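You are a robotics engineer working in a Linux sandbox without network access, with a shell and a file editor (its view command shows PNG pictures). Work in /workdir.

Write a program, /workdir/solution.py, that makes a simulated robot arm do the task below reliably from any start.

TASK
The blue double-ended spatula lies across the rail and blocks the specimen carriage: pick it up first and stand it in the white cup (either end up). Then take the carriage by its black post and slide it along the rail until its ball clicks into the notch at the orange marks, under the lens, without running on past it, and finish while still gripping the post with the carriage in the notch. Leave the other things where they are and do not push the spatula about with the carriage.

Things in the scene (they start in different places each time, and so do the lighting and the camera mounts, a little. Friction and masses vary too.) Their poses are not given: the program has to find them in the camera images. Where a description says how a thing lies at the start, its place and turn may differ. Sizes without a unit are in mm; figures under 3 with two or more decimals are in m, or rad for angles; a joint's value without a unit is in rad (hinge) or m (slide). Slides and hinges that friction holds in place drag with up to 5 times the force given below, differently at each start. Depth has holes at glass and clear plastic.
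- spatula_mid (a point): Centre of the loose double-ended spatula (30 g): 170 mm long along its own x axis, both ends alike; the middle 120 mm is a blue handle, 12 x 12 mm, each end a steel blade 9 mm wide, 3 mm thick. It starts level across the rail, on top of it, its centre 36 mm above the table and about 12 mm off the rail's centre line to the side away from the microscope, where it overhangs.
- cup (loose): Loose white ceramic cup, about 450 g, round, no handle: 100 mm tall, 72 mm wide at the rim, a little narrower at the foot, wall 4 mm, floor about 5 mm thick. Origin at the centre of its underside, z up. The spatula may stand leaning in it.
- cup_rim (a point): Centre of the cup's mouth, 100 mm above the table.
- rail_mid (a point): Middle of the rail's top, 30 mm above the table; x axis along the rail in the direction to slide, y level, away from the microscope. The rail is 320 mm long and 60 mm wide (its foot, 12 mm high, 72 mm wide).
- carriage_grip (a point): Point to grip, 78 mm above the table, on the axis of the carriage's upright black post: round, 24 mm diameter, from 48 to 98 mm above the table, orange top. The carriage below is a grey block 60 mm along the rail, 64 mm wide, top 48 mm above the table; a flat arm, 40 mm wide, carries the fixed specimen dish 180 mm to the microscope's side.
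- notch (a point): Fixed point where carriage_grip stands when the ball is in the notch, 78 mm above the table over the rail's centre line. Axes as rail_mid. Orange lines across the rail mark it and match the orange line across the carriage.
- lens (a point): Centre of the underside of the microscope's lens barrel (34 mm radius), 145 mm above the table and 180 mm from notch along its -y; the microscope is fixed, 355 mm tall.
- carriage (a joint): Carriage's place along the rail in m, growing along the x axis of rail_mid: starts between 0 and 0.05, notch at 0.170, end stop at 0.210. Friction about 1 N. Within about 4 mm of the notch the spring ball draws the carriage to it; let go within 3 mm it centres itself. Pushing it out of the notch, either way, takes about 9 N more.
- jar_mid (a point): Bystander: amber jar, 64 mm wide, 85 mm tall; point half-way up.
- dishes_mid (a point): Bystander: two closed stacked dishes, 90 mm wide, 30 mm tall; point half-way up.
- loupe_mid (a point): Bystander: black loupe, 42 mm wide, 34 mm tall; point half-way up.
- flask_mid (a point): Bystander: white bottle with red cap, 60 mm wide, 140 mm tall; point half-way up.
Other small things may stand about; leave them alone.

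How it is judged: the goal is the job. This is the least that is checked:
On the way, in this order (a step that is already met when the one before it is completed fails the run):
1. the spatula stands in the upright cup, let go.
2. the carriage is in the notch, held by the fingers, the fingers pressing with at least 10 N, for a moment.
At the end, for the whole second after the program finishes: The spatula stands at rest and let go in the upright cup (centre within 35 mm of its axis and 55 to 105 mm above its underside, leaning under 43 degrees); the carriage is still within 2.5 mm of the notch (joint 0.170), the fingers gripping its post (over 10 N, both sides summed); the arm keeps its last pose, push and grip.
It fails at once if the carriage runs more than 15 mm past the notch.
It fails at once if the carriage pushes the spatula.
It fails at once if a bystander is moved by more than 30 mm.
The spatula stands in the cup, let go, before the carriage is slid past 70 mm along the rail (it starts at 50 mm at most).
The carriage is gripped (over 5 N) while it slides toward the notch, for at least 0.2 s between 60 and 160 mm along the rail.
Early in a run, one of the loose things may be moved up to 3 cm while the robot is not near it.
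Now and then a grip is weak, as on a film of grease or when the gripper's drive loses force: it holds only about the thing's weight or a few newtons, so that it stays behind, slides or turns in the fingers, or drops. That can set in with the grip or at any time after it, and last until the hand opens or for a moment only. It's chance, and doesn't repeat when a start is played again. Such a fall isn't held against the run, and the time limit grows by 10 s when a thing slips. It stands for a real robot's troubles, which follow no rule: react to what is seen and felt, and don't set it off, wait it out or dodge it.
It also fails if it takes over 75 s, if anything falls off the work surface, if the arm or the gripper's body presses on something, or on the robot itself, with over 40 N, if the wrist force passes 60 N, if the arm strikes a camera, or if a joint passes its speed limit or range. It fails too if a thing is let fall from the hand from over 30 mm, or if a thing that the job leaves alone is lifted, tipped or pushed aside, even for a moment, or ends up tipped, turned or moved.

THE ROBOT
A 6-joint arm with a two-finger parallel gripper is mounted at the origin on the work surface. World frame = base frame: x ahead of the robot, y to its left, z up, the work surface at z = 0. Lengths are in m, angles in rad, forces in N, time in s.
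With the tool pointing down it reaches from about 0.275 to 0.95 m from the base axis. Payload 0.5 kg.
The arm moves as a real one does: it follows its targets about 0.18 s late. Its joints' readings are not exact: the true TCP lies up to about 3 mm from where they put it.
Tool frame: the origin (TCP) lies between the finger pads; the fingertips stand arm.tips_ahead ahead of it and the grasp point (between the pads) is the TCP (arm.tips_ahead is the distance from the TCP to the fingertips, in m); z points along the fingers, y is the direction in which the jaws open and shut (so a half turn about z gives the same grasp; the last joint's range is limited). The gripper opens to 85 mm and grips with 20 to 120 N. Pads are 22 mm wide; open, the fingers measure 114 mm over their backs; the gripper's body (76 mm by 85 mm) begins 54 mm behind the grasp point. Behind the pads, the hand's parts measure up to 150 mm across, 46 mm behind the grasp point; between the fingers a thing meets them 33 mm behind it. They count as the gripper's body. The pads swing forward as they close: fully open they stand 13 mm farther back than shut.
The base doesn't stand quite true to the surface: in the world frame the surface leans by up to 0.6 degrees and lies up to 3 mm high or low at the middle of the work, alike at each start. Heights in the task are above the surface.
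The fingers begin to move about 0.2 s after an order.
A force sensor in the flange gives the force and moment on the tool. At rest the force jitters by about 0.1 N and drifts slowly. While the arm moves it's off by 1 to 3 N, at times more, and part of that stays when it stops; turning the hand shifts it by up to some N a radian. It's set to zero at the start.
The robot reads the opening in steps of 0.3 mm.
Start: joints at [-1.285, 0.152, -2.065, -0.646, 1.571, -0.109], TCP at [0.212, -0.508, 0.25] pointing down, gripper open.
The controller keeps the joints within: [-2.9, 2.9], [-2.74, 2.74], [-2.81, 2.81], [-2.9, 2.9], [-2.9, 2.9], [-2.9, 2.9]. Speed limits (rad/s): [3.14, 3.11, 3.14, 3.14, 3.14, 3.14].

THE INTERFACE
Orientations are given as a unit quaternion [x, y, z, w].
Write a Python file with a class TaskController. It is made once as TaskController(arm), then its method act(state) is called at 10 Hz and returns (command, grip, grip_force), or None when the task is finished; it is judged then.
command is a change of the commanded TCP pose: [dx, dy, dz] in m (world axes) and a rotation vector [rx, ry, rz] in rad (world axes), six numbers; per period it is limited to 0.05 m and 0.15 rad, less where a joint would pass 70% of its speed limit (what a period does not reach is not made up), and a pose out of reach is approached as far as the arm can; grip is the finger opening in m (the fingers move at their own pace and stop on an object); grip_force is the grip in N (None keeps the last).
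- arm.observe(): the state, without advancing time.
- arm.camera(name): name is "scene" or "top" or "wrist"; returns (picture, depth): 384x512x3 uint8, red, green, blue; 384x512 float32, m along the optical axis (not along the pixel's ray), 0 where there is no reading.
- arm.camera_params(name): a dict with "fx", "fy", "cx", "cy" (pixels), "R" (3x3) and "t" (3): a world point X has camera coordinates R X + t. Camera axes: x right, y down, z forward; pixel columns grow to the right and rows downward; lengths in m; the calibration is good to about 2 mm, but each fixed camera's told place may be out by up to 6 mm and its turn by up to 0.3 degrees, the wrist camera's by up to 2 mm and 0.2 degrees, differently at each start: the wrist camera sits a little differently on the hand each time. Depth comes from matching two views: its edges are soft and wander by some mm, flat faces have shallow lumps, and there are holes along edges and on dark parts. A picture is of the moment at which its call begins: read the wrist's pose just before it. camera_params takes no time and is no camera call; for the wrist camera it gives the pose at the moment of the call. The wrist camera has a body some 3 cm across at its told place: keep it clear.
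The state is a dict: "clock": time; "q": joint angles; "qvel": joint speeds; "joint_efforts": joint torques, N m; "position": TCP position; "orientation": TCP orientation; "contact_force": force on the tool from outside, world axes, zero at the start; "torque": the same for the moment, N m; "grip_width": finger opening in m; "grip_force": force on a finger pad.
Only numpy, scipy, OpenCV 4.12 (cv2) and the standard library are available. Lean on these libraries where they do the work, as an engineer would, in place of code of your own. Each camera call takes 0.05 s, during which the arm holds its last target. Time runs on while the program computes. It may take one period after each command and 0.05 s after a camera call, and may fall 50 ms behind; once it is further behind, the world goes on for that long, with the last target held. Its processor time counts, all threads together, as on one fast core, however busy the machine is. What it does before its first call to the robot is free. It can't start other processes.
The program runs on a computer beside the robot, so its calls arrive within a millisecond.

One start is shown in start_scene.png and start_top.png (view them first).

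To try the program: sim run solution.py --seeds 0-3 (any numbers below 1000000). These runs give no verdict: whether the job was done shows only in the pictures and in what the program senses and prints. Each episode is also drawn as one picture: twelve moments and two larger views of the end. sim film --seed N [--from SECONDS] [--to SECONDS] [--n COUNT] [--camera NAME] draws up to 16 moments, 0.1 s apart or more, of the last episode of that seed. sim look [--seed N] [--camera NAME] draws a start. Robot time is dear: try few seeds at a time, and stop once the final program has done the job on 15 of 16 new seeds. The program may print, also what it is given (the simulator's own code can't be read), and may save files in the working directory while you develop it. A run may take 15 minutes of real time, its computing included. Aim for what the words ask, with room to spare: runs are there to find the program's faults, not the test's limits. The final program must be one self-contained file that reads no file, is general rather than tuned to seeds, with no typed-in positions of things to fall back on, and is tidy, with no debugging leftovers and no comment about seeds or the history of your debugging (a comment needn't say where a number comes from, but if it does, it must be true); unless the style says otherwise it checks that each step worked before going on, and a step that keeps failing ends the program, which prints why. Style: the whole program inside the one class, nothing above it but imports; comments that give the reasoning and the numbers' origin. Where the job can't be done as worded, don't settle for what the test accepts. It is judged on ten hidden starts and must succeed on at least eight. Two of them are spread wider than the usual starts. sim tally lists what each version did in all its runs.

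View /workdir/start_scene.png

View /workdir/start_top.png

```bash
cd /workdir; ls -la; sim --help; nproc; python3 -c "import numpy, scipy, cv2; print(numpy.__version__, scipy.__version__, cv2.__version__)"
```

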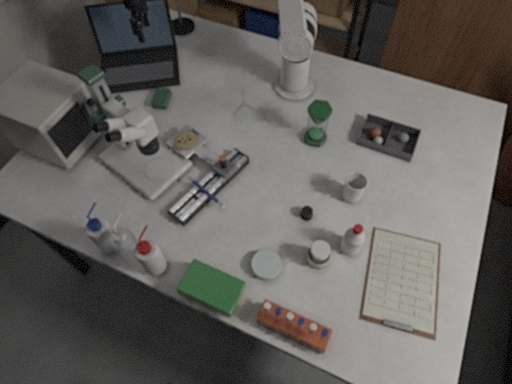

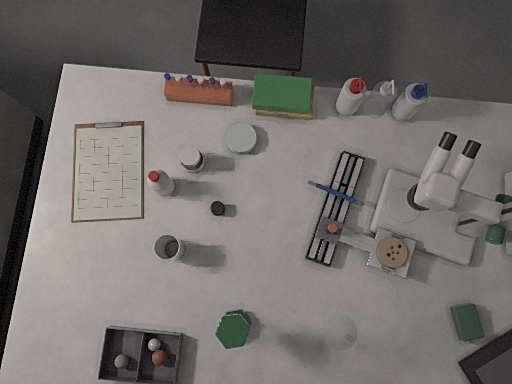

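```text
total 556
drwxr-xr-x  3 agent agent   4096 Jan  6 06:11 .
drwxr-xr-x 23 root  root    4096 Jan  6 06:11 ..
drwxr-xr-x  2 agent agent   4096 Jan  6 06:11 pics
-rw-r--r--  1 agent agent 288797 Jan  1  1970 start_scene.png
-rw-r--r--  1 agent agent 264658 Jan  1  1970 start_top.png
usage: sim [-h] {run,look,film,tally} ...

positional arguments:
  {run,look,film,tally}

options:
  -h, --help            show this help message and exit
4
2.3.5 1.16.1 4.12.0
```

```bash
cd /workdir; for c in run look film tally; do sim $c --help; done; ls pics; sim tally
```

```text
usage: sim run [-h] [--seeds SEEDS] [--film] program

positional arguments:
  program

options:
  -h, --help     show this help message and exit
  --seeds SEEDS
  --film
usage: sim look [-h] [--seed SEED] [--camera CAMERA]

options:
  -h, --help       show this help message and exit
  --seed SEED
  --camera CAMERA
usage: sim film [-h] [--seed SEED] [--from START] [--to STOP] [--n N]
                [--camera CAMERA]

options:
  -h, --help       show this help message and exit
  --seed SEED
  --from START
  --to STOP
  --n N
  --camera CAMERA
usage: sim tally [-h] [program]

positional arguments:
  program

options:
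  -h, --help  show this help message and exit
no runs yet
```

```bash
cd /workdir; for s in 1 2 3 4 5 6; do sim look --seed $s --camera top; done; sim look --seed 1 --camera wrist;  sim look --seed 1 --camera scene; ls pics
```

```text
picture: /workdir/pics/look_1.png
picture: /workdir/pics/look_2.png
picture: /workdir/pics/look_3.png
picture: /workdir/pics/look_4.png
picture: /workdir/pics/look_5.png
picture: /workdir/pics/look_6.png
picture: /workdir/pics/look_7.png
picture: /workdir/pics/look_8.png
look_1.png
look_2.png
look_3.png
look_4.png
look_5.png
look_6.png
look_7.png
look_8.png
```

```bash
cd /workdir; python3 -c "
import cv2, numpy as np
ims=[cv2.imread(f'pics/look_{i}.png') for i in range(1,9)]
print([i.shape for i in ims])
cv2.imwrite('m.png', np.vstack([np.hstack(ims[0:3]),np.hstack(ims[3:6]),np.hstack(ims[6:8]+[ims[0]*0])]))
"
```

View /workdir/m.png

```text
[(384, 512, 3), (384, 512, 3), (384, 512, 3), (384, 512, 3), (384, 512, 3), (384, 512, 3), (384, 512, 3), (384, 512, 3)]
```

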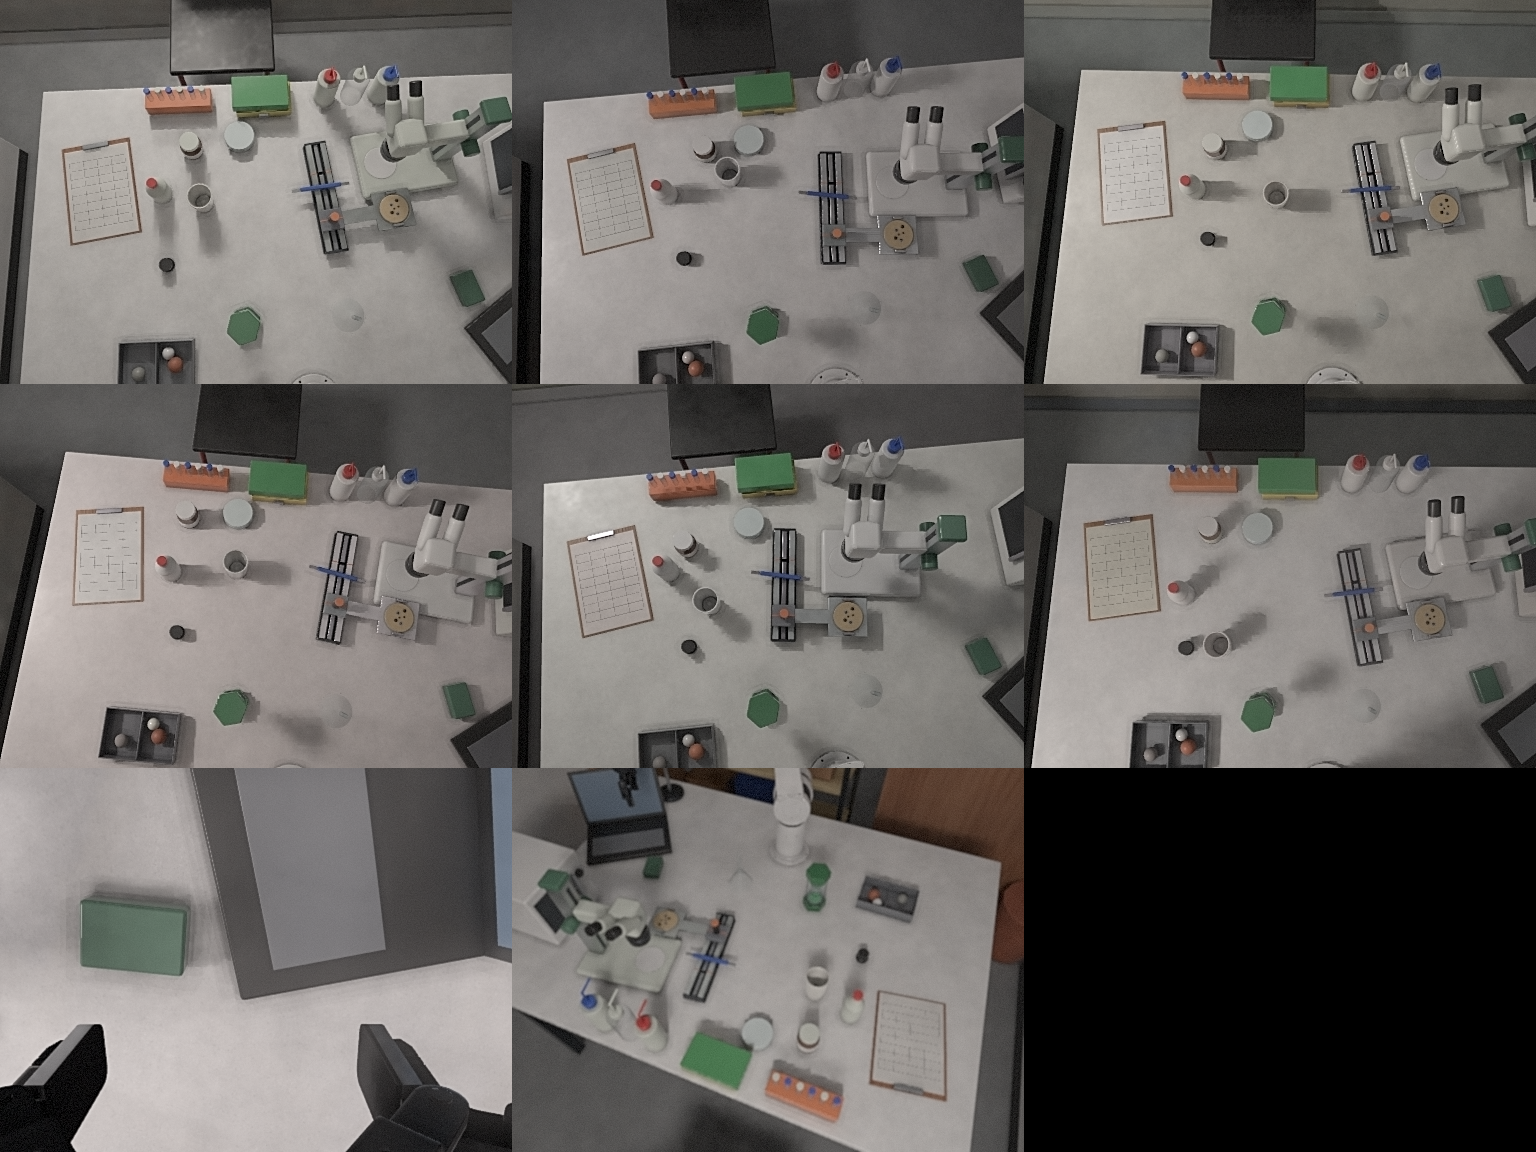

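```bash
cd /workdir; mkdir -p data; cat > probe0.py <<'E'
import numpy as np, pickle, time
class TaskController:
    def __init__(s, arm):
        s.arm=arm
    def act(s, st):
        print(st); print('tips', s.arm.tips_ahead)
        d={'st':st}
        for c in ('top','scene','wrist'):
            p=s.arm.camera_params(c); print(c,p)
            d[c]=(s.arm.camera(c),p)
        pickle.dump(d,open('/workdir/data/p0_%d.pkl'%int(time.time()*10),'wb'))
        return None
E
sim run probe0.py --seeds 1-2; ls data
```

```text
seed 1: ran (1.45 s)
  peaks (forces smoothed over 0.04 s; joint_speed as a share of its limit): {'wrist_N': 0.08, 'joint_speed': 0.0}
  printed:
    {'clock': 0.0, 'q': array([-1.28519274,  0.15215897, -2.06585885, -0.64536688,  1.57080849,
           -0.10918686]), 'qvel': array([-0.000454  ,  0.00023929, -0.00164368, -0.00013282,  0.00258716,
            0.00175208]), 'joint_efforts': array([-4.79217901e-02, -1.63374528e+01,  1.26279095e+01, -2.04600226e+00,
            3.89887789e-03,  5.94456805e-03]), 'position': array([ 0.21142932, -0.50721955,  0.24963189]), 'orientation': array([ 8.32049745e-01, -5.54700245e-01, -7.07016670e-04, -6.00056366e-04]), 'contact_force': array([0., 0., 0.]), 'torque': array([0.0067245 , 0.00448274, 0.00253387]), 'grip_force': 0.0, 'grip_width': 0.085272}
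    tips 0.019
    top {'fx': 425.34715595726954, 'fy': 425.34715595726954, 'cx': 259.68874730528285, 'cy': 188.3658407739538, 'R': array([[-0.03967338, -0.99903418, -0.0188875 ],
           [-0.97486804,  0.04284695, -0.21862397],
           [ 0.21922208,  0.00973927, -0.97562638]]), 't': array([0.15441977, 0.57809331, 1.14379102])}
    scene {'fx': 387.0501809859003, 'fy': 387.0501809859003, 'cx': 258.27252453625727, 'cy': 191.96348357118535, 'R': array([[-0.36427171,  0.93117647,  0.01471436],
           [ 0.79151768,  0.31788592, -0.52196581],
           [-0.49071977, -0.17849071, -0.85283948]]), 't': array([ 0.07363786, -0.44362151,  1.55045632])}
    wrist {'fx': 425.749241334518, 'fy': 425.749241334518, 'cx': 254.44450414373247, 'cy': 182.35562850030462, 'R': array([[-9.23089310e-01, -3.84584954e-01, -7.33860617e-04],
           [-3.69000855e-01,  8.85143080e-01,  2.83478565e-01],
           [-1.08372019e-01,  2.61946828e-01, -9.58978292e-01]]), 't': array([-0.00496066,  0.48964346,  0.53331977])}
seed 2: ran (1.45 s)
  peaks (forces smoothed over 0.04 s; joint_speed as a share of its limit): {'wrist_N': 0.08, 'joint_speed': 0.0}
  printed:
    {'clock': 0.0, 'q': array([-1.285157  ,  0.15215988, -2.06584178, -0.64534293,  1.5707796 ,
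           -0.10916556]), 'qvel': array([-0.00074388, -0.00121201,  0.00181948,  0.00080261,  0.00146083,
           -0.00198538]), 'joint_efforts': array([-4.92813434e-02, -1.63430723e+01,  1.26245052e+01, -2.04707610e+00,
           -2.56734286e-03, -4.58427111e-03]), 'position': array([ 0.21144287, -0.50721633,  0.24963592]), 'orientation': array([ 8.32053754e-01, -5.54694226e-01, -7.19291426e-04, -5.91461961e-04]), 'contact_force': array([0., 0., 0.]), 'torque': array([-0.00010323,  0.00097692,  0.00073669]), 'grip_force': 0.0, 'grip_width': 0.085272}
    tips 0.019
    top {'fx': 425.34715595726954, 'fy': 425.34715595726954, 'cx': 259.68874730528285, 'cy': 188.3658407739538, 'R': array([[-0.10242265, -0.99471873, -0.00665138],
           [-0.97128764,  0.10144897, -0.21519391],
           [ 0.21473219, -0.01558032, -0.97654869]]), 't': array([0.17670983, 0.57630901, 1.15250332])}
    scene {'fx': 387.0501809859003, 'fy': 387.0501809859003, 'cx': 258.27252453625727, 'cy': 191.96348357118535, 'R': array([[-0.40589313,  0.91391811, -0.00211144],
           [ 0.77762135,  0.34414479, -0.52618381],
           [-0.48016227, -0.21521629, -0.85036824]]), 't': array([ 0.12716866, -0.44181206,  1.58312476])}
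    wrist {'fx': 425.749241334518, 'fy': 425.749241334518, 'cx': 254.44450414373247, 'cy': 182.35562850030462, 'R': array([[-9.23089310e-01, -3.84584954e-01, -7.33860617e-04],
           [-3.69000855e-01,  8.85143080e-01,  2.83478565e-01],
           [-1.08372019e-01,  2.61946828e-01, -9.58978292e-01]]), 't': array([-0.00496072,  0.48963922,  0.53332214])}
2 run
p0_17992159905.pkl
p0_17992159906.pkl
```

```bash
cd /workdir; cat > lib.py <<'E'
import numpy as np, cv2, pickle, glob
from scipy.spatial.transform import Rotation as Rot
def cloud(depth,p):
    v,u=np.mgrid[:384,:512]
    c=np.stack([(u-p['cx'])/p['fx']*depth,(v-p['cy'])/p['fy']*depth,depth],-1)
    return (c-p['t'])@p['R']
def hview(img,depth,p,zmax=0.15):
    X=cloud(depth,p); z=np.clip(X[...,2]/zmax*255,0,255).astype(np.uint8)
    h=cv2.applyColorMap(z,cv2.COLORMAP_TURBO); h[depth==0]=0
    return np.hstack([img[...,::-1],h])
E
python3 -c "
from lib import *
d=pickle.load(open(sorted(glob.glob('data/p0*'))[0],'rb'))
st=d['st'];R=Rot.from_quat(st['orientation']).as_matrix();print(R)
p=d['wrist'][1];C=-p['R'].T@p['t'];print(C,R.T@(C-st['position']),R.T@p['R'].T)
for c in ('top','scene'):p=d[c][1];print(-p['R'].T@p['t'])
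o=np.vstack([hview(*d[c][0],d[c][1]) for c in ('top','scene')])
cv2.imwrite('m.png',cv2.resize(o,None,fx=1.8,fy=1.8,interpolation=cv2.INTER_NEAREST))
"
```

View /workdir/m.png

```text
[[ 3.84614277e-01 -9.23077243e-01 -5.10843255e-04]
 [-9.23075546e-01 -3.84614557e-01  1.78291813e-03]
 [-1.84224891e-03 -2.14188853e-04 -9.99998280e-01]]
[ 0.23389666 -0.57501374  0.37263502] [ 0.07099382  0.0053092  -0.12313526] [[-3.10096952e-05 -9.59499167e-01 -2.81711461e-01]
 [ 9.99999864e-01  1.16660073e-04 -5.07416111e-04]
 [ 5.19729815e-04 -2.81711438e-01  9.59499034e-01]]
[0.31894679 0.1183614  1.24521434]
[1.13879803 0.34919323 1.08965156]
```

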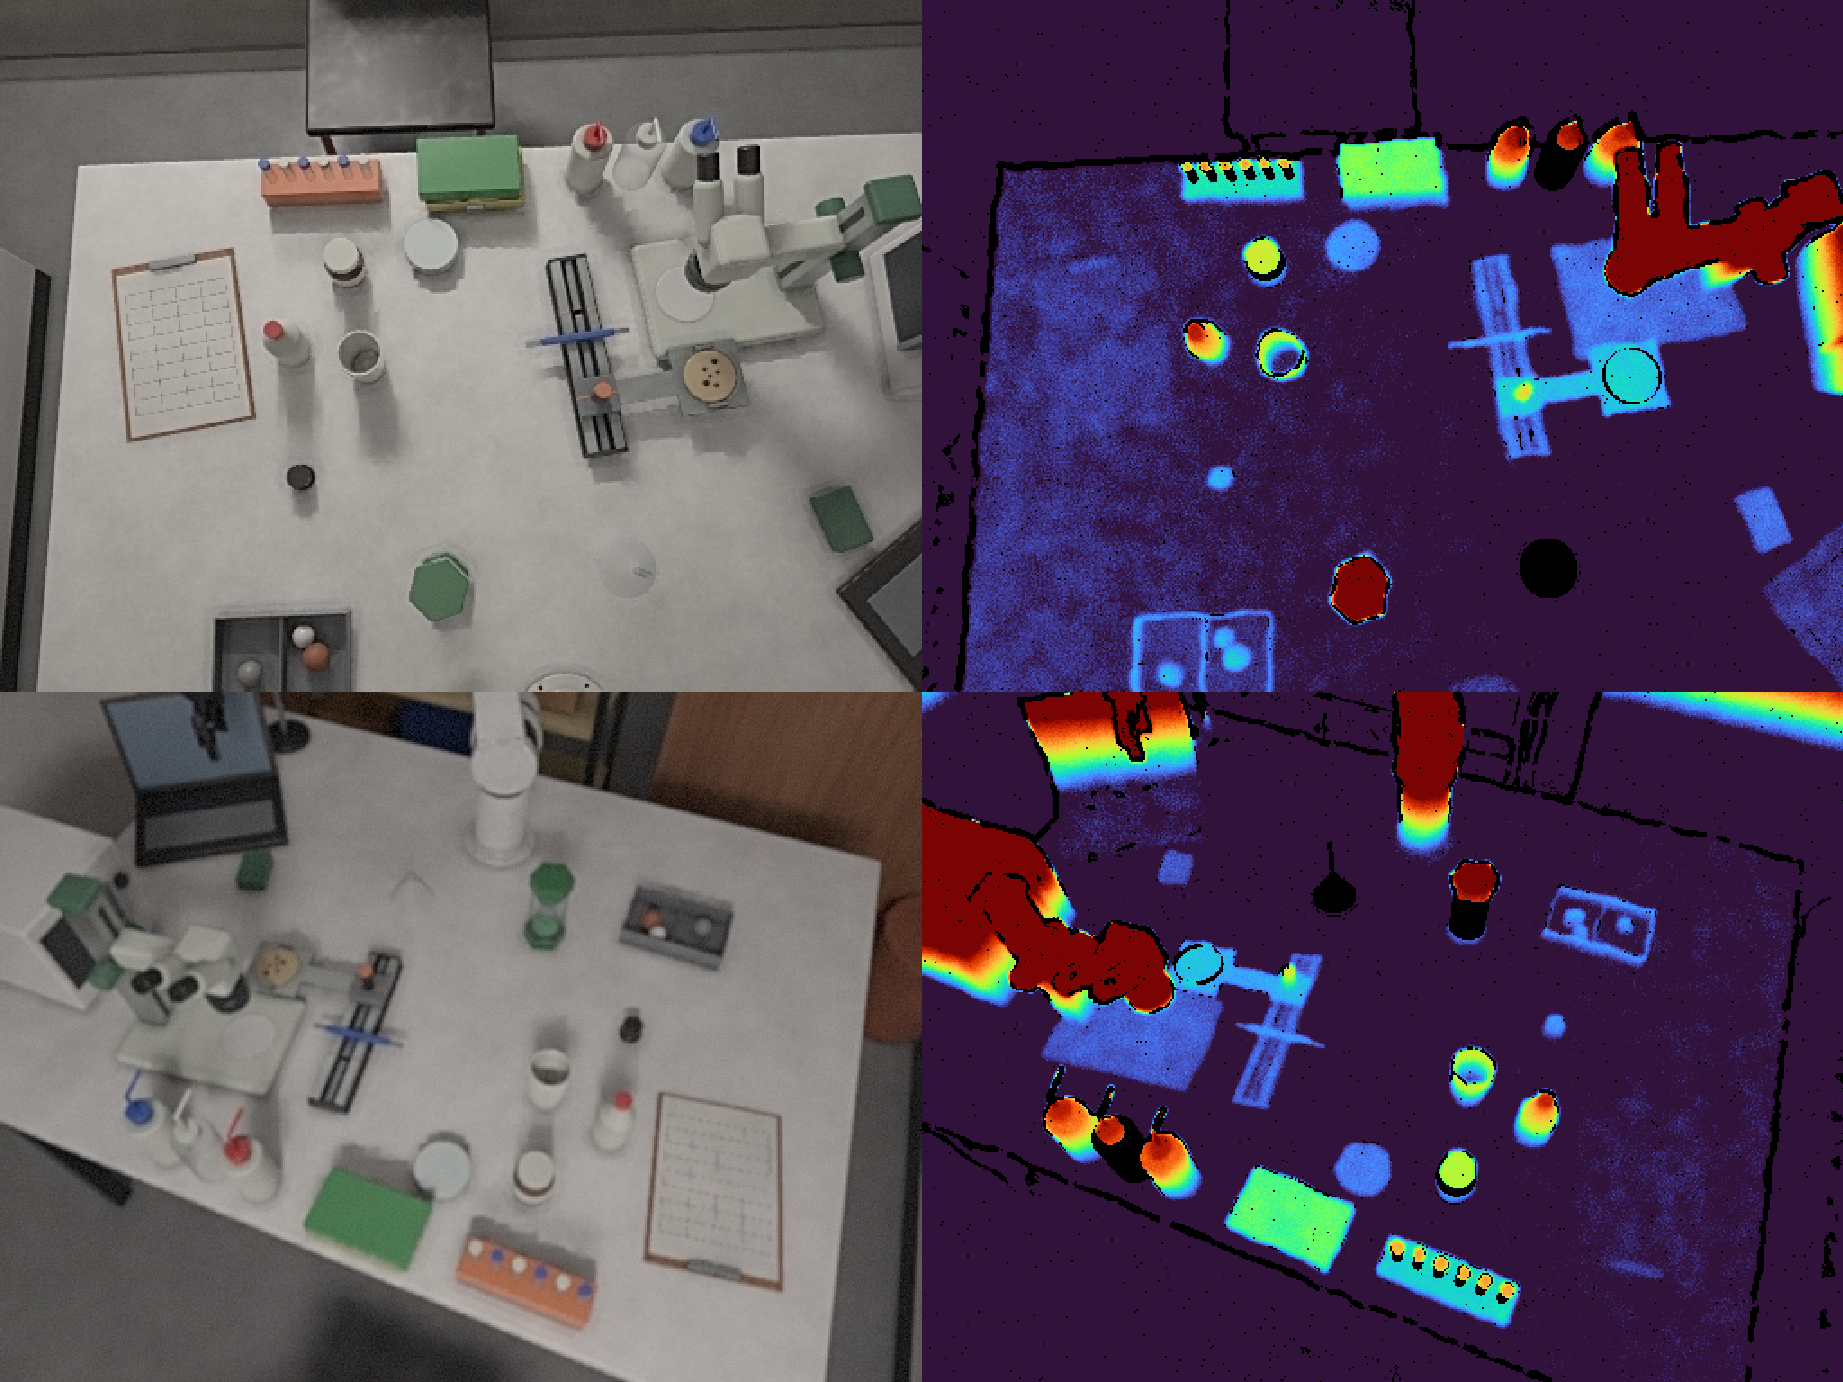

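```bash
cd /workdir; cat > probe1.py <<'E'
import numpy as np, pickle, time, cv2
from scipy.spatial.transform import Rotation as Rot
class TaskController:
    def __init__(s, arm):
        s.arm=arm; s.g=s.run(); s.log=[]; s.shots=[]; s.grip=0.085
    def act(s, st):
        s.st=st; s.log.append(st)
        c=next(s.g,None)
        if c is None:
            pickle.dump((s.log,s.shots),open('/workdir/data/p1.pkl','wb')); return None
        return c,s.grip,40
    def shot(s,c):
        st=s.arm.observe();p=s.arm.camera_params(c);im=s.arm.camera(c);s.shots.append((c,im,p,st));return im,p
    def move(s,p,R,v=0.3,w=1.0,wait=4):
        d=np.array(p)-s.p; r=(R*s.R.inv()).as_rotvec()
        n=int(max(np.linalg.norm(d)/v,np.linalg.norm(r)/w)*15)+2
        u=np.linspace(0,1,n+1);u=3*u*u-2*u**3
        for k in np.diff(u): yield np.r_[d*k,r*k]
        s.p=np.array(p);s.R=R
        for i in range(wait): yield np.zeros(6)
        print(round(s.st['clock'],1),(s.st['position']-s.p).round(4),(Rot.from_quat(s.st['orientation'])*R.inv()).as_rotvec().round(4),s.st['q'].round(2),s.st['contact_force'].round(1))
    def run(s):
        s.p=s.st['position'].copy(); s.R=Rot.from_quat(s.st['orientation'])
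        (im,dep),p=s.shot('top'); s.shot('scene')
        v,u=np.mgrid[:384,:512]
        X=(np.stack([(u-p['cx'])/p['fx']*dep,(v-p['cy'])/p['fy']*dep,dep],-1)-p['t'])@p['R']
        f=im.astype(int)
        m=(f[...,2]>f[...,0]+30)&(f[...,2]>f[...,1]+20)&(X[...,2]<0.06)&(X[...,2]>0.01)&(dep>0)&(X[...,0]<0.7)
        c=np.median(X[m],0);print(c)
        def ori(yaw,tilt): return Rot.from_euler('z',yaw)*Rot.from_euler('y',-tilt)*Rot.from_euler('x',np.pi)
        yield from s.move(s.p+[0,0,0.17],s.R,wait=0)
        yield from s.move([c[0]-0.05,c[1]+0.05,0.42],ori(-1.57,0),wait=0)
        yield from s.move([c[0]-0.0,c[1]+0.05,0.22],ori(-1.57,0))
        s.shot('wrist');s.shot('top');s.shot('scene')
        yield from s.move([c[0],c[1]+0.10,0.15],ori(-1.57,0.7))
        s.shot('wrist');s.shot('top');s.shot('scene')
        yield from s.move([c[0],c[1]+0.07,0.09],ori(-1.57,0.7))
        s.shot('wrist')
        yield from s.move([c[0],c[1]+0.10,0.25],ori(-1.57,0.),wait=0)
        yield from s.move([c[0],c[1]+0.35,0.28],ori(-1.57,-0.6))
        s.shot('wrist');s.shot('top');s.shot('scene')
        yield from s.move([c[0],c[1]+0.3,0.28],ori(0,-0.6))
        s.shot('wrist')
        yield from s.move([c[0],c[1]+0.0,0.18],ori(1.57,0))
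        s.shot('wrist');s.shot('top');s.shot('scene')
E
sim run probe1.py --seeds 1; ls pics
```

```text
seed 1: ran (19.3 s)
  peaks (forces smoothed over 0.04 s; joint_speed as a share of its limit): {'wrist_N': 1.06, 'joint_speed': 0.35}
  printed:
    [ 0.59097339 -0.05118774  0.02845178]
    1.1 [ 0.0004 -0.0013 -0.0133] [-0.0056 -0.0016 -0.    ] [-1.29 -0.01 -1.82 -0.24  1.57 -0.11] [-0.8  0.   0.4]
    4.3 [-0.0048 -0.0051  0.0007] [-0.0011  0.0013  0.0049] [-0.12 -0.05 -1.82 -0.2   1.57  1.44] [-1.9 -0.6  0.1]
    5.9 [ 0.0006 -0.0005  0.0022] [-0.002  -0.0023 -0.0001] [-0.1   0.28 -1.99 -0.7   1.57  1.47] [-2.2 -0.8  0.4]
    7.7 [-0.0002 -0.0008  0.0008] [-0.0012 -0.0003 -0.0005] [ 0.19  0.49 -1.98 -0.75  0.88  1.81] [-2.1  3.3  2.7]
    8.7 [0.0011 0.0007 0.0017] [-0.0016 -0.0019  0.0011] [ 0.14  0.62 -2.01 -0.95  0.88  1.75] [-2.3  3.8  2.9]
    9.9 [-0.002  -0.0032 -0.0135] [-0.0509  0.005  -0.0006] [-0.01  0.26 -1.97 -0.65  1.52  1.56] [-2.2 -0.9  0.1]
    11.8 [ 0.0002 -0.0011  0.0012] [-0.0022 -0.0003 -0.0004] [ 0.21  0.33 -1.9  -0.81  2.15  1.82] [-1.9 -2.5 -4.1]
    14.8 [ 0.0002 -0.0005  0.0007] [ 0.0001 -0.002  -0.0005] [ 0.26  0.52 -1.32  0.31  1.72  0.22] [ 3.8  7.1 -4.3]
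    17.9 [0.0004 0.     0.0012] [ 0.0011 -0.0008  0.0008] [-0.19  0.35 -2.02 -0.8   1.57 -1.76] [-4.8 11.5  0.4]
seed 1 drawn, picture: /workdir/pics/film_3_1.png
1 run
film_3_1.png
look_1.png
look_2.png
look_3.png
look_4.png
look_5.png
look_6.png
look_7.png
look_8.png
```

```bash
cd /workdir; python3 -c "
from lib import *
log,sh=pickle.load(open('data/p1.pkl','rb'))
w=[hview(*s[1],s[2]) for s in sh if s[0]=='wrist']
cv2.imwrite('m.png',np.vstack([np.hstack(w[0:2]),np.hstack(w[2:4]),np.hstack(w[4:6])]))
"
```

View /workdir/m.png

View /workdir/pics/film_3_1.png

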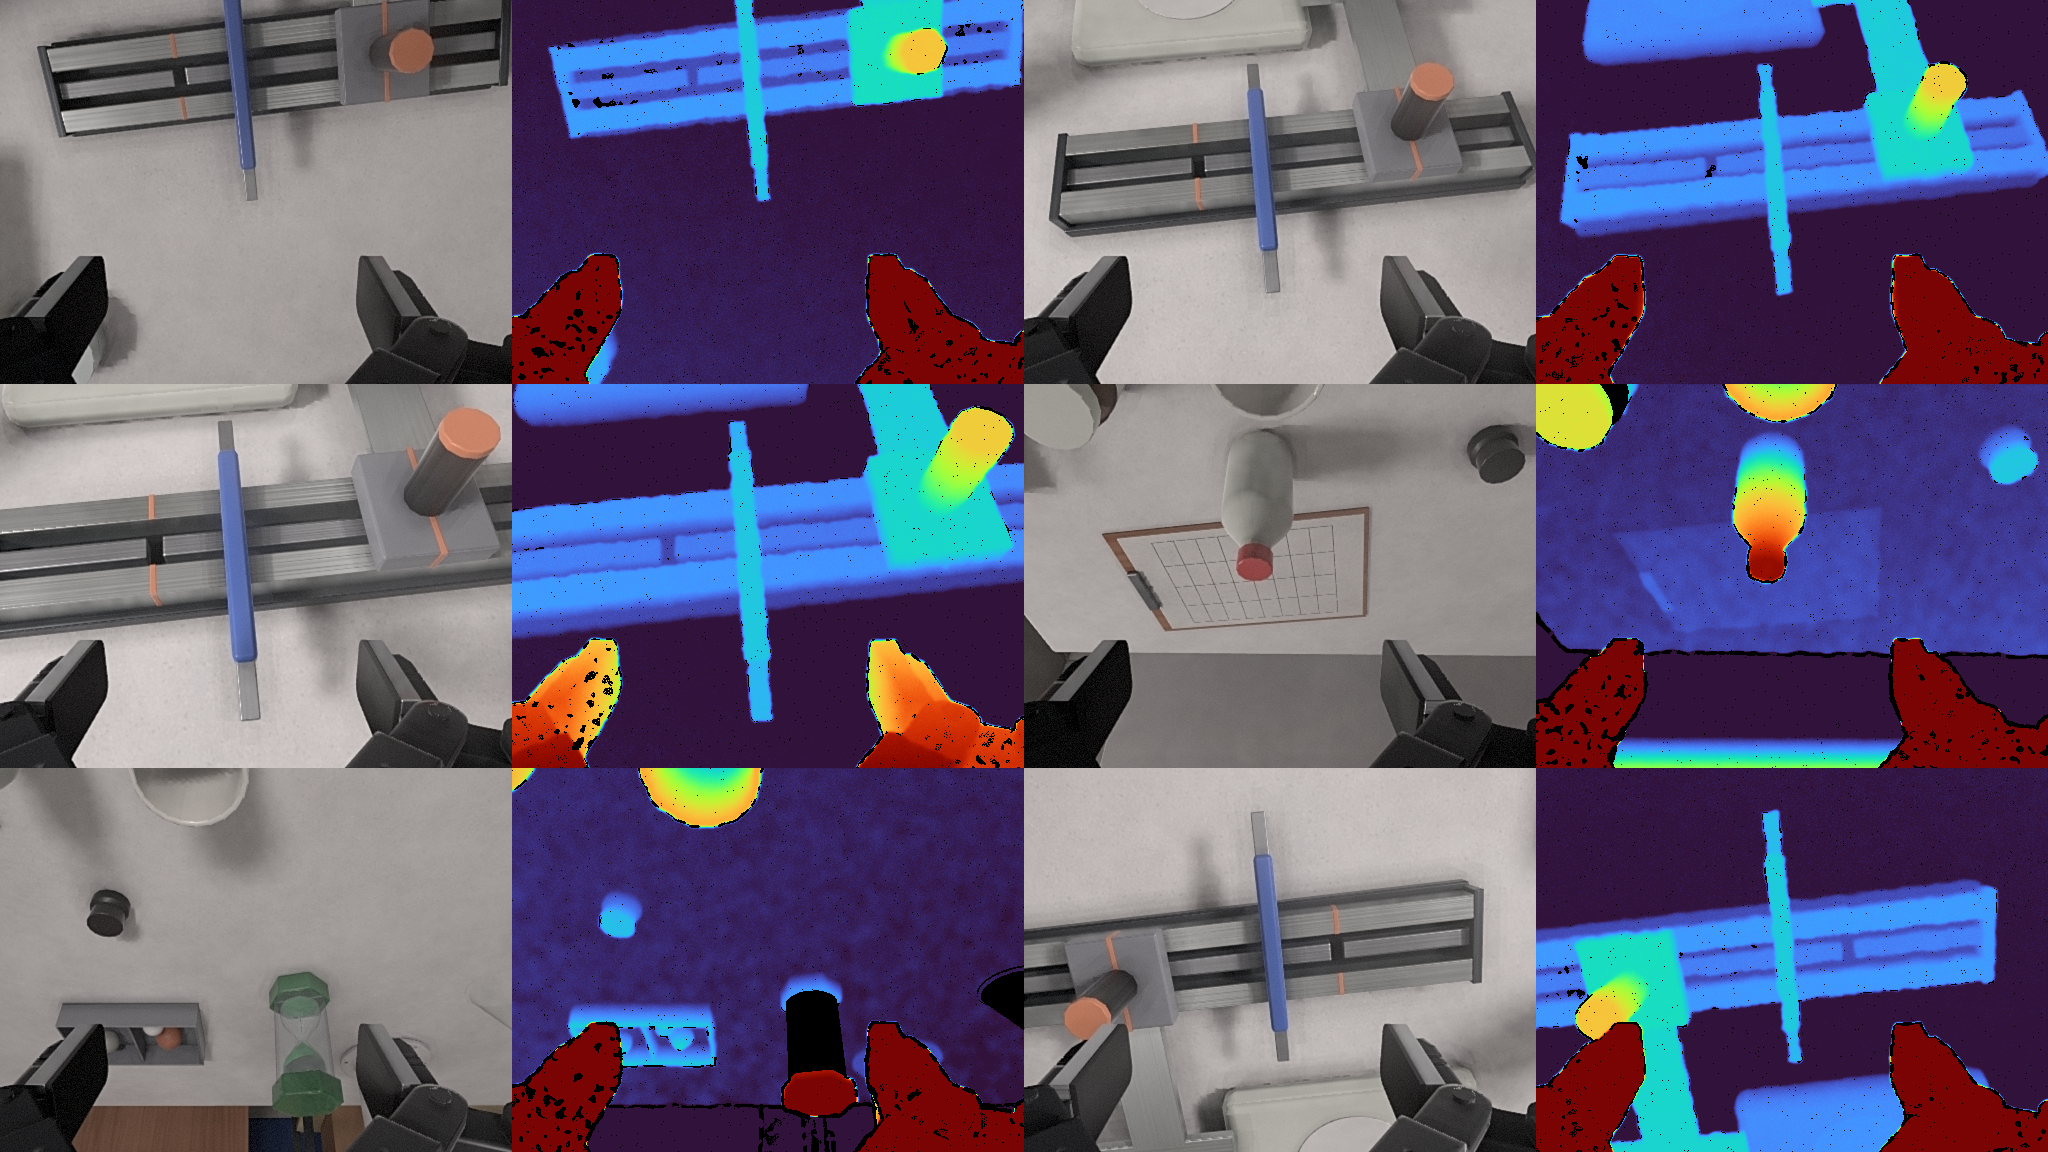

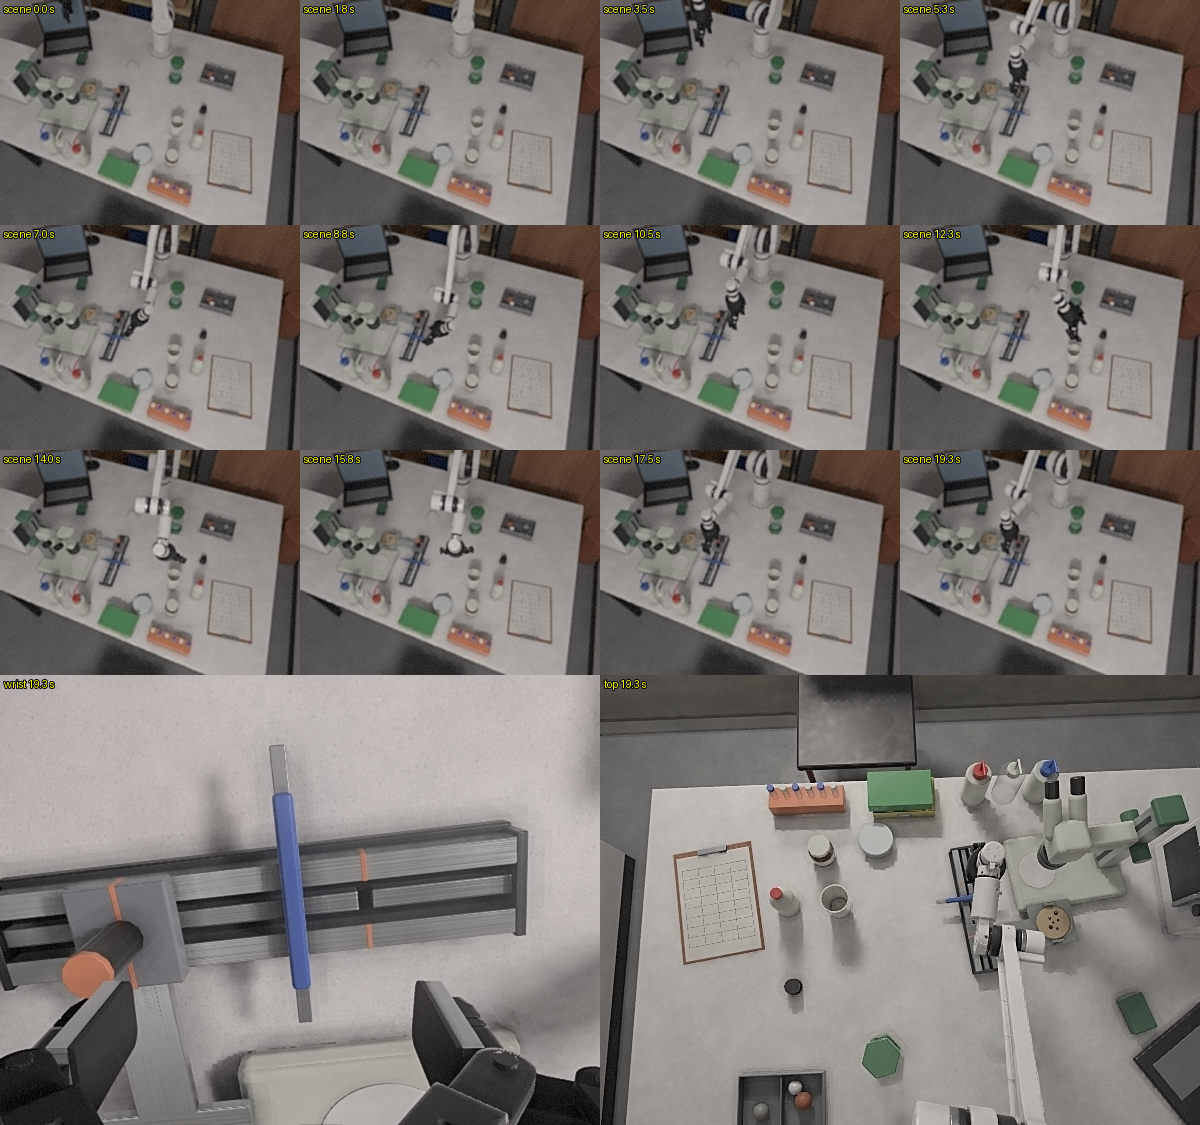

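```bash
cd /workdir; cat > fit.py <<'E'
from lib import *
from scipy.optimize import least_squares
log,sh=pickle.load(open('data/p1.pkl','rb'))
Q=np.array([s['q'] for s in log]);P=np.array([s['position'] for s in log]);O=Rot.from_quat([s['orientation'] for s in log])
import itertools
best=[]
E=lambda a,x:Rot.from_euler(a,x)
for s5,s6,ax in itertools.product((1,-1),(1,-1),'xz'):
    th=Q[:,1]-Q[:,2]+Q[:,3]-np.pi/2
    R=E('z',Q[:,0])*E('y',th)*E(ax,s5*(Q[:,4]-np.pi/2))*E('z',s6*Q[:,5])*E('x',np.pi)
    print(s5,s6,ax,(R*O.inv()).magnitude().max())
# linear fit of link vectors
R1=E('z',Q[:,0]);Rs=[R1,R1*E('y',Q[:,1]),R1*E('y',Q[:,1]-Q[:,2]),R1*E('y',Q[:,1]-Q[:,2]+Q[:,3]-np.pi/2),O]
cols=[(0,0),(0,1),(0,2),(1,0),(1,2),(2,0),(2,2),(3,0),(3,2),(4,2),(4,0),(4,1)]
A=np.stack([Rs[i].as_matrix()[:,:,j].ravel() for i,j in cols],1)
x=np.linalg.lstsq(A,P.ravel(),rcond=None)[0]
print(list(zip(cols,x.round(4))),np.abs(A@x-P.ravel()).max())
for c,(im,dep),p,st in sh:
    if c!='wrist':continue
    X=cloud(dep,p);f=im.astype(int)
    hsv=cv2.cvtColor(im,cv2.COLOR_RGB2HSV)
    b=(hsv[...,0]>100)&(hsv[...,0]<125)&(hsv[...,1]>80)&(dep>0)&(hsv[...,2]>50)
    o=(hsv[...,0]>3)&(hsv[...,0]<16)&(hsv[...,1]>80)&(dep>0)&(hsv[...,2]>80)
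    if b.sum()>100:
        print('blue',np.median(hsv[b],0),np.median(X[b],0).round(4),'post',np.median(hsv[o&(X[...,2]>.08)],0),np.median(X[o&(X[...,2]>.08)],0).round(4),'marks',np.median(hsv[o&(X[...,2]<.035)],0),X[o&(X[...,2]<.035)].mean(0).round(4),'table',np.median(X[(np.abs(X[...,2])<.008)&(dep>0)],0).round(4))
for s in log[38:62]: print(s['clock'].__round__(1),s['position'].round(4),s['contact_force'].round(1))
E
python3 fit.py
```

```text
1 1 x 3.138421319310594
1 1 z 3.135020361560045
1 -1 x 1.6604517417785247e-13
1 -1 z 0.970973605944716
-1 1 x 3.1384251316385146
-1 1 z 3.1330838974564728
-1 -1 x 1.3873679948420097
-1 -1 z 0.9709736059444898
[((0, 0), np.float64(-0.0)), ((0, 1), np.float64(0.06)), ((0, 2), np.float64(0.2596)), ((1, 0), np.float64(0.0)), ((1, 2), np.float64(0.4367)), ((2, 0), np.float64(-0.0)), ((2, 2), np.float64(0.4096)), ((3, 0), np.float64(0.1536)), ((3, 2), np.float64(-0.0)), ((4, 2), np.float64(0.1944)), ((4, 0), np.float64(-0.0)), ((4, 1), np.float64(0.0))] 8.326672684688674e-16
blue [114. 108. 123.] [ 0.5971 -0.0613  0.0416] post [  8. 127. 142.] [ 0.4998 -0.0769  0.0972] marks [  8.  88. 139.] [ 0.6419 -0.0625  0.0305] table [0.5964 0.0556 0.0012]
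blue [113. 116. 160.] [ 0.597  -0.0434  0.0401] post [  8. 121. 185.] [ 0.4999 -0.0743  0.095 ] marks [  8.  92. 178.] [ 0.6413 -0.0524  0.0287] table [ 0.5827 -0.0158 -0.001 ]
blue [113. 118. 175.] [ 0.5963 -0.0414  0.0403] post [  8. 124. 202.] [ 0.4999 -0.0748  0.095 ] marks [  9.  97. 199.] [ 0.6411 -0.0522  0.0282] table [ 0.5877 -0.0179 -0.0012]
blue [113. 114. 156.] [ 0.5919 -0.0523  0.0416] post [  8. 126. 179.] [ 0.4945 -0.0771  0.0975] marks [  8.  90. 174.] [ 0.6361 -0.0589  0.0302] table [ 6.125e-01 -1.170e-02  3.000e-04]
3.9 [ 0.5092 -0.0433  0.4203] [-2.8 -0.6 -0.3]
4.0 [ 0.5175 -0.0305  0.4203] [-2.2 -0.4 -0.6]
4.1 [ 0.5245 -0.0198  0.4204] [-2.5 -0.6 -0.5]
4.2 [ 0.5311 -0.0118  0.4207] [-2.2 -1.3  0.1]
4.3 [ 0.5362 -0.0063  0.4207] [-1.9 -0.6  0.1]
4.4 [ 0.5391 -0.0032  0.4204] [-2.4 -0.8  0.6]
4.5 [ 0.5413 -0.0022  0.4193] [-2.3 -0.6  0.9]
4.6 [ 0.5452 -0.0021  0.4158] [-1.5 -1.2  1.8]
4.7 [ 0.5483 -0.0021  0.4023] [-1.8 -1.9 -0.1]
4.8 [ 0.5526 -0.002   0.384 ] [-2.1 -0.7  1.1]
4.9 [ 0.558  -0.0021  0.3628] [-2.5 -0.7  0.6]
5.0 [ 0.564  -0.0021  0.3392] [-3.  -1.7  1.2]
5.1 [ 0.57   -0.0021  0.3146] [-2.1 -0.1 -0.2]
5.2 [ 0.5759 -0.0021  0.2903] [-2.4 -0.7  0.2]
5.3 [ 0.5813 -0.0021  0.2679] [-2.4 -1.7  0.3]
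5.4 [ 0.5857 -0.002   0.2485] [-2.4 -1.7 -0.8]
5.5 [ 0.589  -0.002   0.2339] [-2.  -1.5 -0.3]
5.6 [ 0.5906 -0.0019  0.2251] [-2.4 -0.4 -0.7]
5.7 [ 0.5913 -0.0018  0.2223] [-2.2 -1.  -0.2]
5.8 [ 0.5916 -0.0018  0.2222] [-2.1 -0.9  0.4]
5.9 [ 0.5916 -0.0017  0.2222] [-2.2 -0.8  0.4]
6.2 [ 0.5912 -0.0017  0.221 ] [-2.3 -0.9  0.3]
6.2 [ 0.5913 -0.0015  0.2202] [-2.3 -0.6  0.9]
6.3 [5.914e-01 1.000e-04 2.179e-01] [-2.5 -1.5  0. ]
```

```bash
cd /workdir; sed -i 's/print(st); print(.tips., s.arm.tips_ahead)/pass/; s/; print(c,p)//; s/int(time.time()\*10)/int(time.time()*1e6)/' probe0.py; sim run probe0.py --seeds 3-10 | tail -1; ls data; python3 -c "
from lib import *
log,sh=pickle.load(open('data/p1.pkl','rb'))
for c,(im,dep),p,st in sh:
    if c!='wrist':continue
    T=(cloud(dep,p)-st['position'])@Rot.from_quat(st['orientation']).as_matrix()
    m=(dep>0)&(dep<.15)&(im.max(2)<110);m[:250]=0
    m=cv2.erode(m.astype(np.uint8),np.ones((3,3)))>0
    for sg in (1,-1):
        P=T[m&(T[...,1]*sg>0)];P=P[P[:,2]>-.015];print(sg,np.percentile(P,[1,50,99],axis=0).T.round(4).tolist(),dep[m].min())
    break
o=[]
for f in sorted(glob.glob('data/p0*')):
    d=pickle.load(open(f,'rb'));o.append(hview(*d['top'][0],d['top'][1])[60:330])
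cv2.imwrite('m.png',np.vstack([np.hstack(o[i:i+2]) for i in range(0,len(o)-1,2)]))
"
```

View /workdir/m.png

```text
8 run
p0_17992159905.pkl
p0_17992159906.pkl
p0_1799216364559890.pkl
p0_1799216364696990.pkl
p0_1799216364719025.pkl
p0_1799216364934031.pkl
p0_1799216374570701.pkl
p0_1799216375546140.pkl
p0_1799216376441331.pkl
p0_1799216376501741.pkl
p1.pkl
1 [[-0.0099, 0.006, 0.0104], [0.0394, 0.0402, 0.0524], [-0.0149, -0.0081, 0.0026]] 0.07344112
-1 [[-0.0108, 0.0032, 0.0102], [-0.0572, -0.045, -0.0442], [-0.0149, -0.0071, 0.0035]] 0.07344112
```

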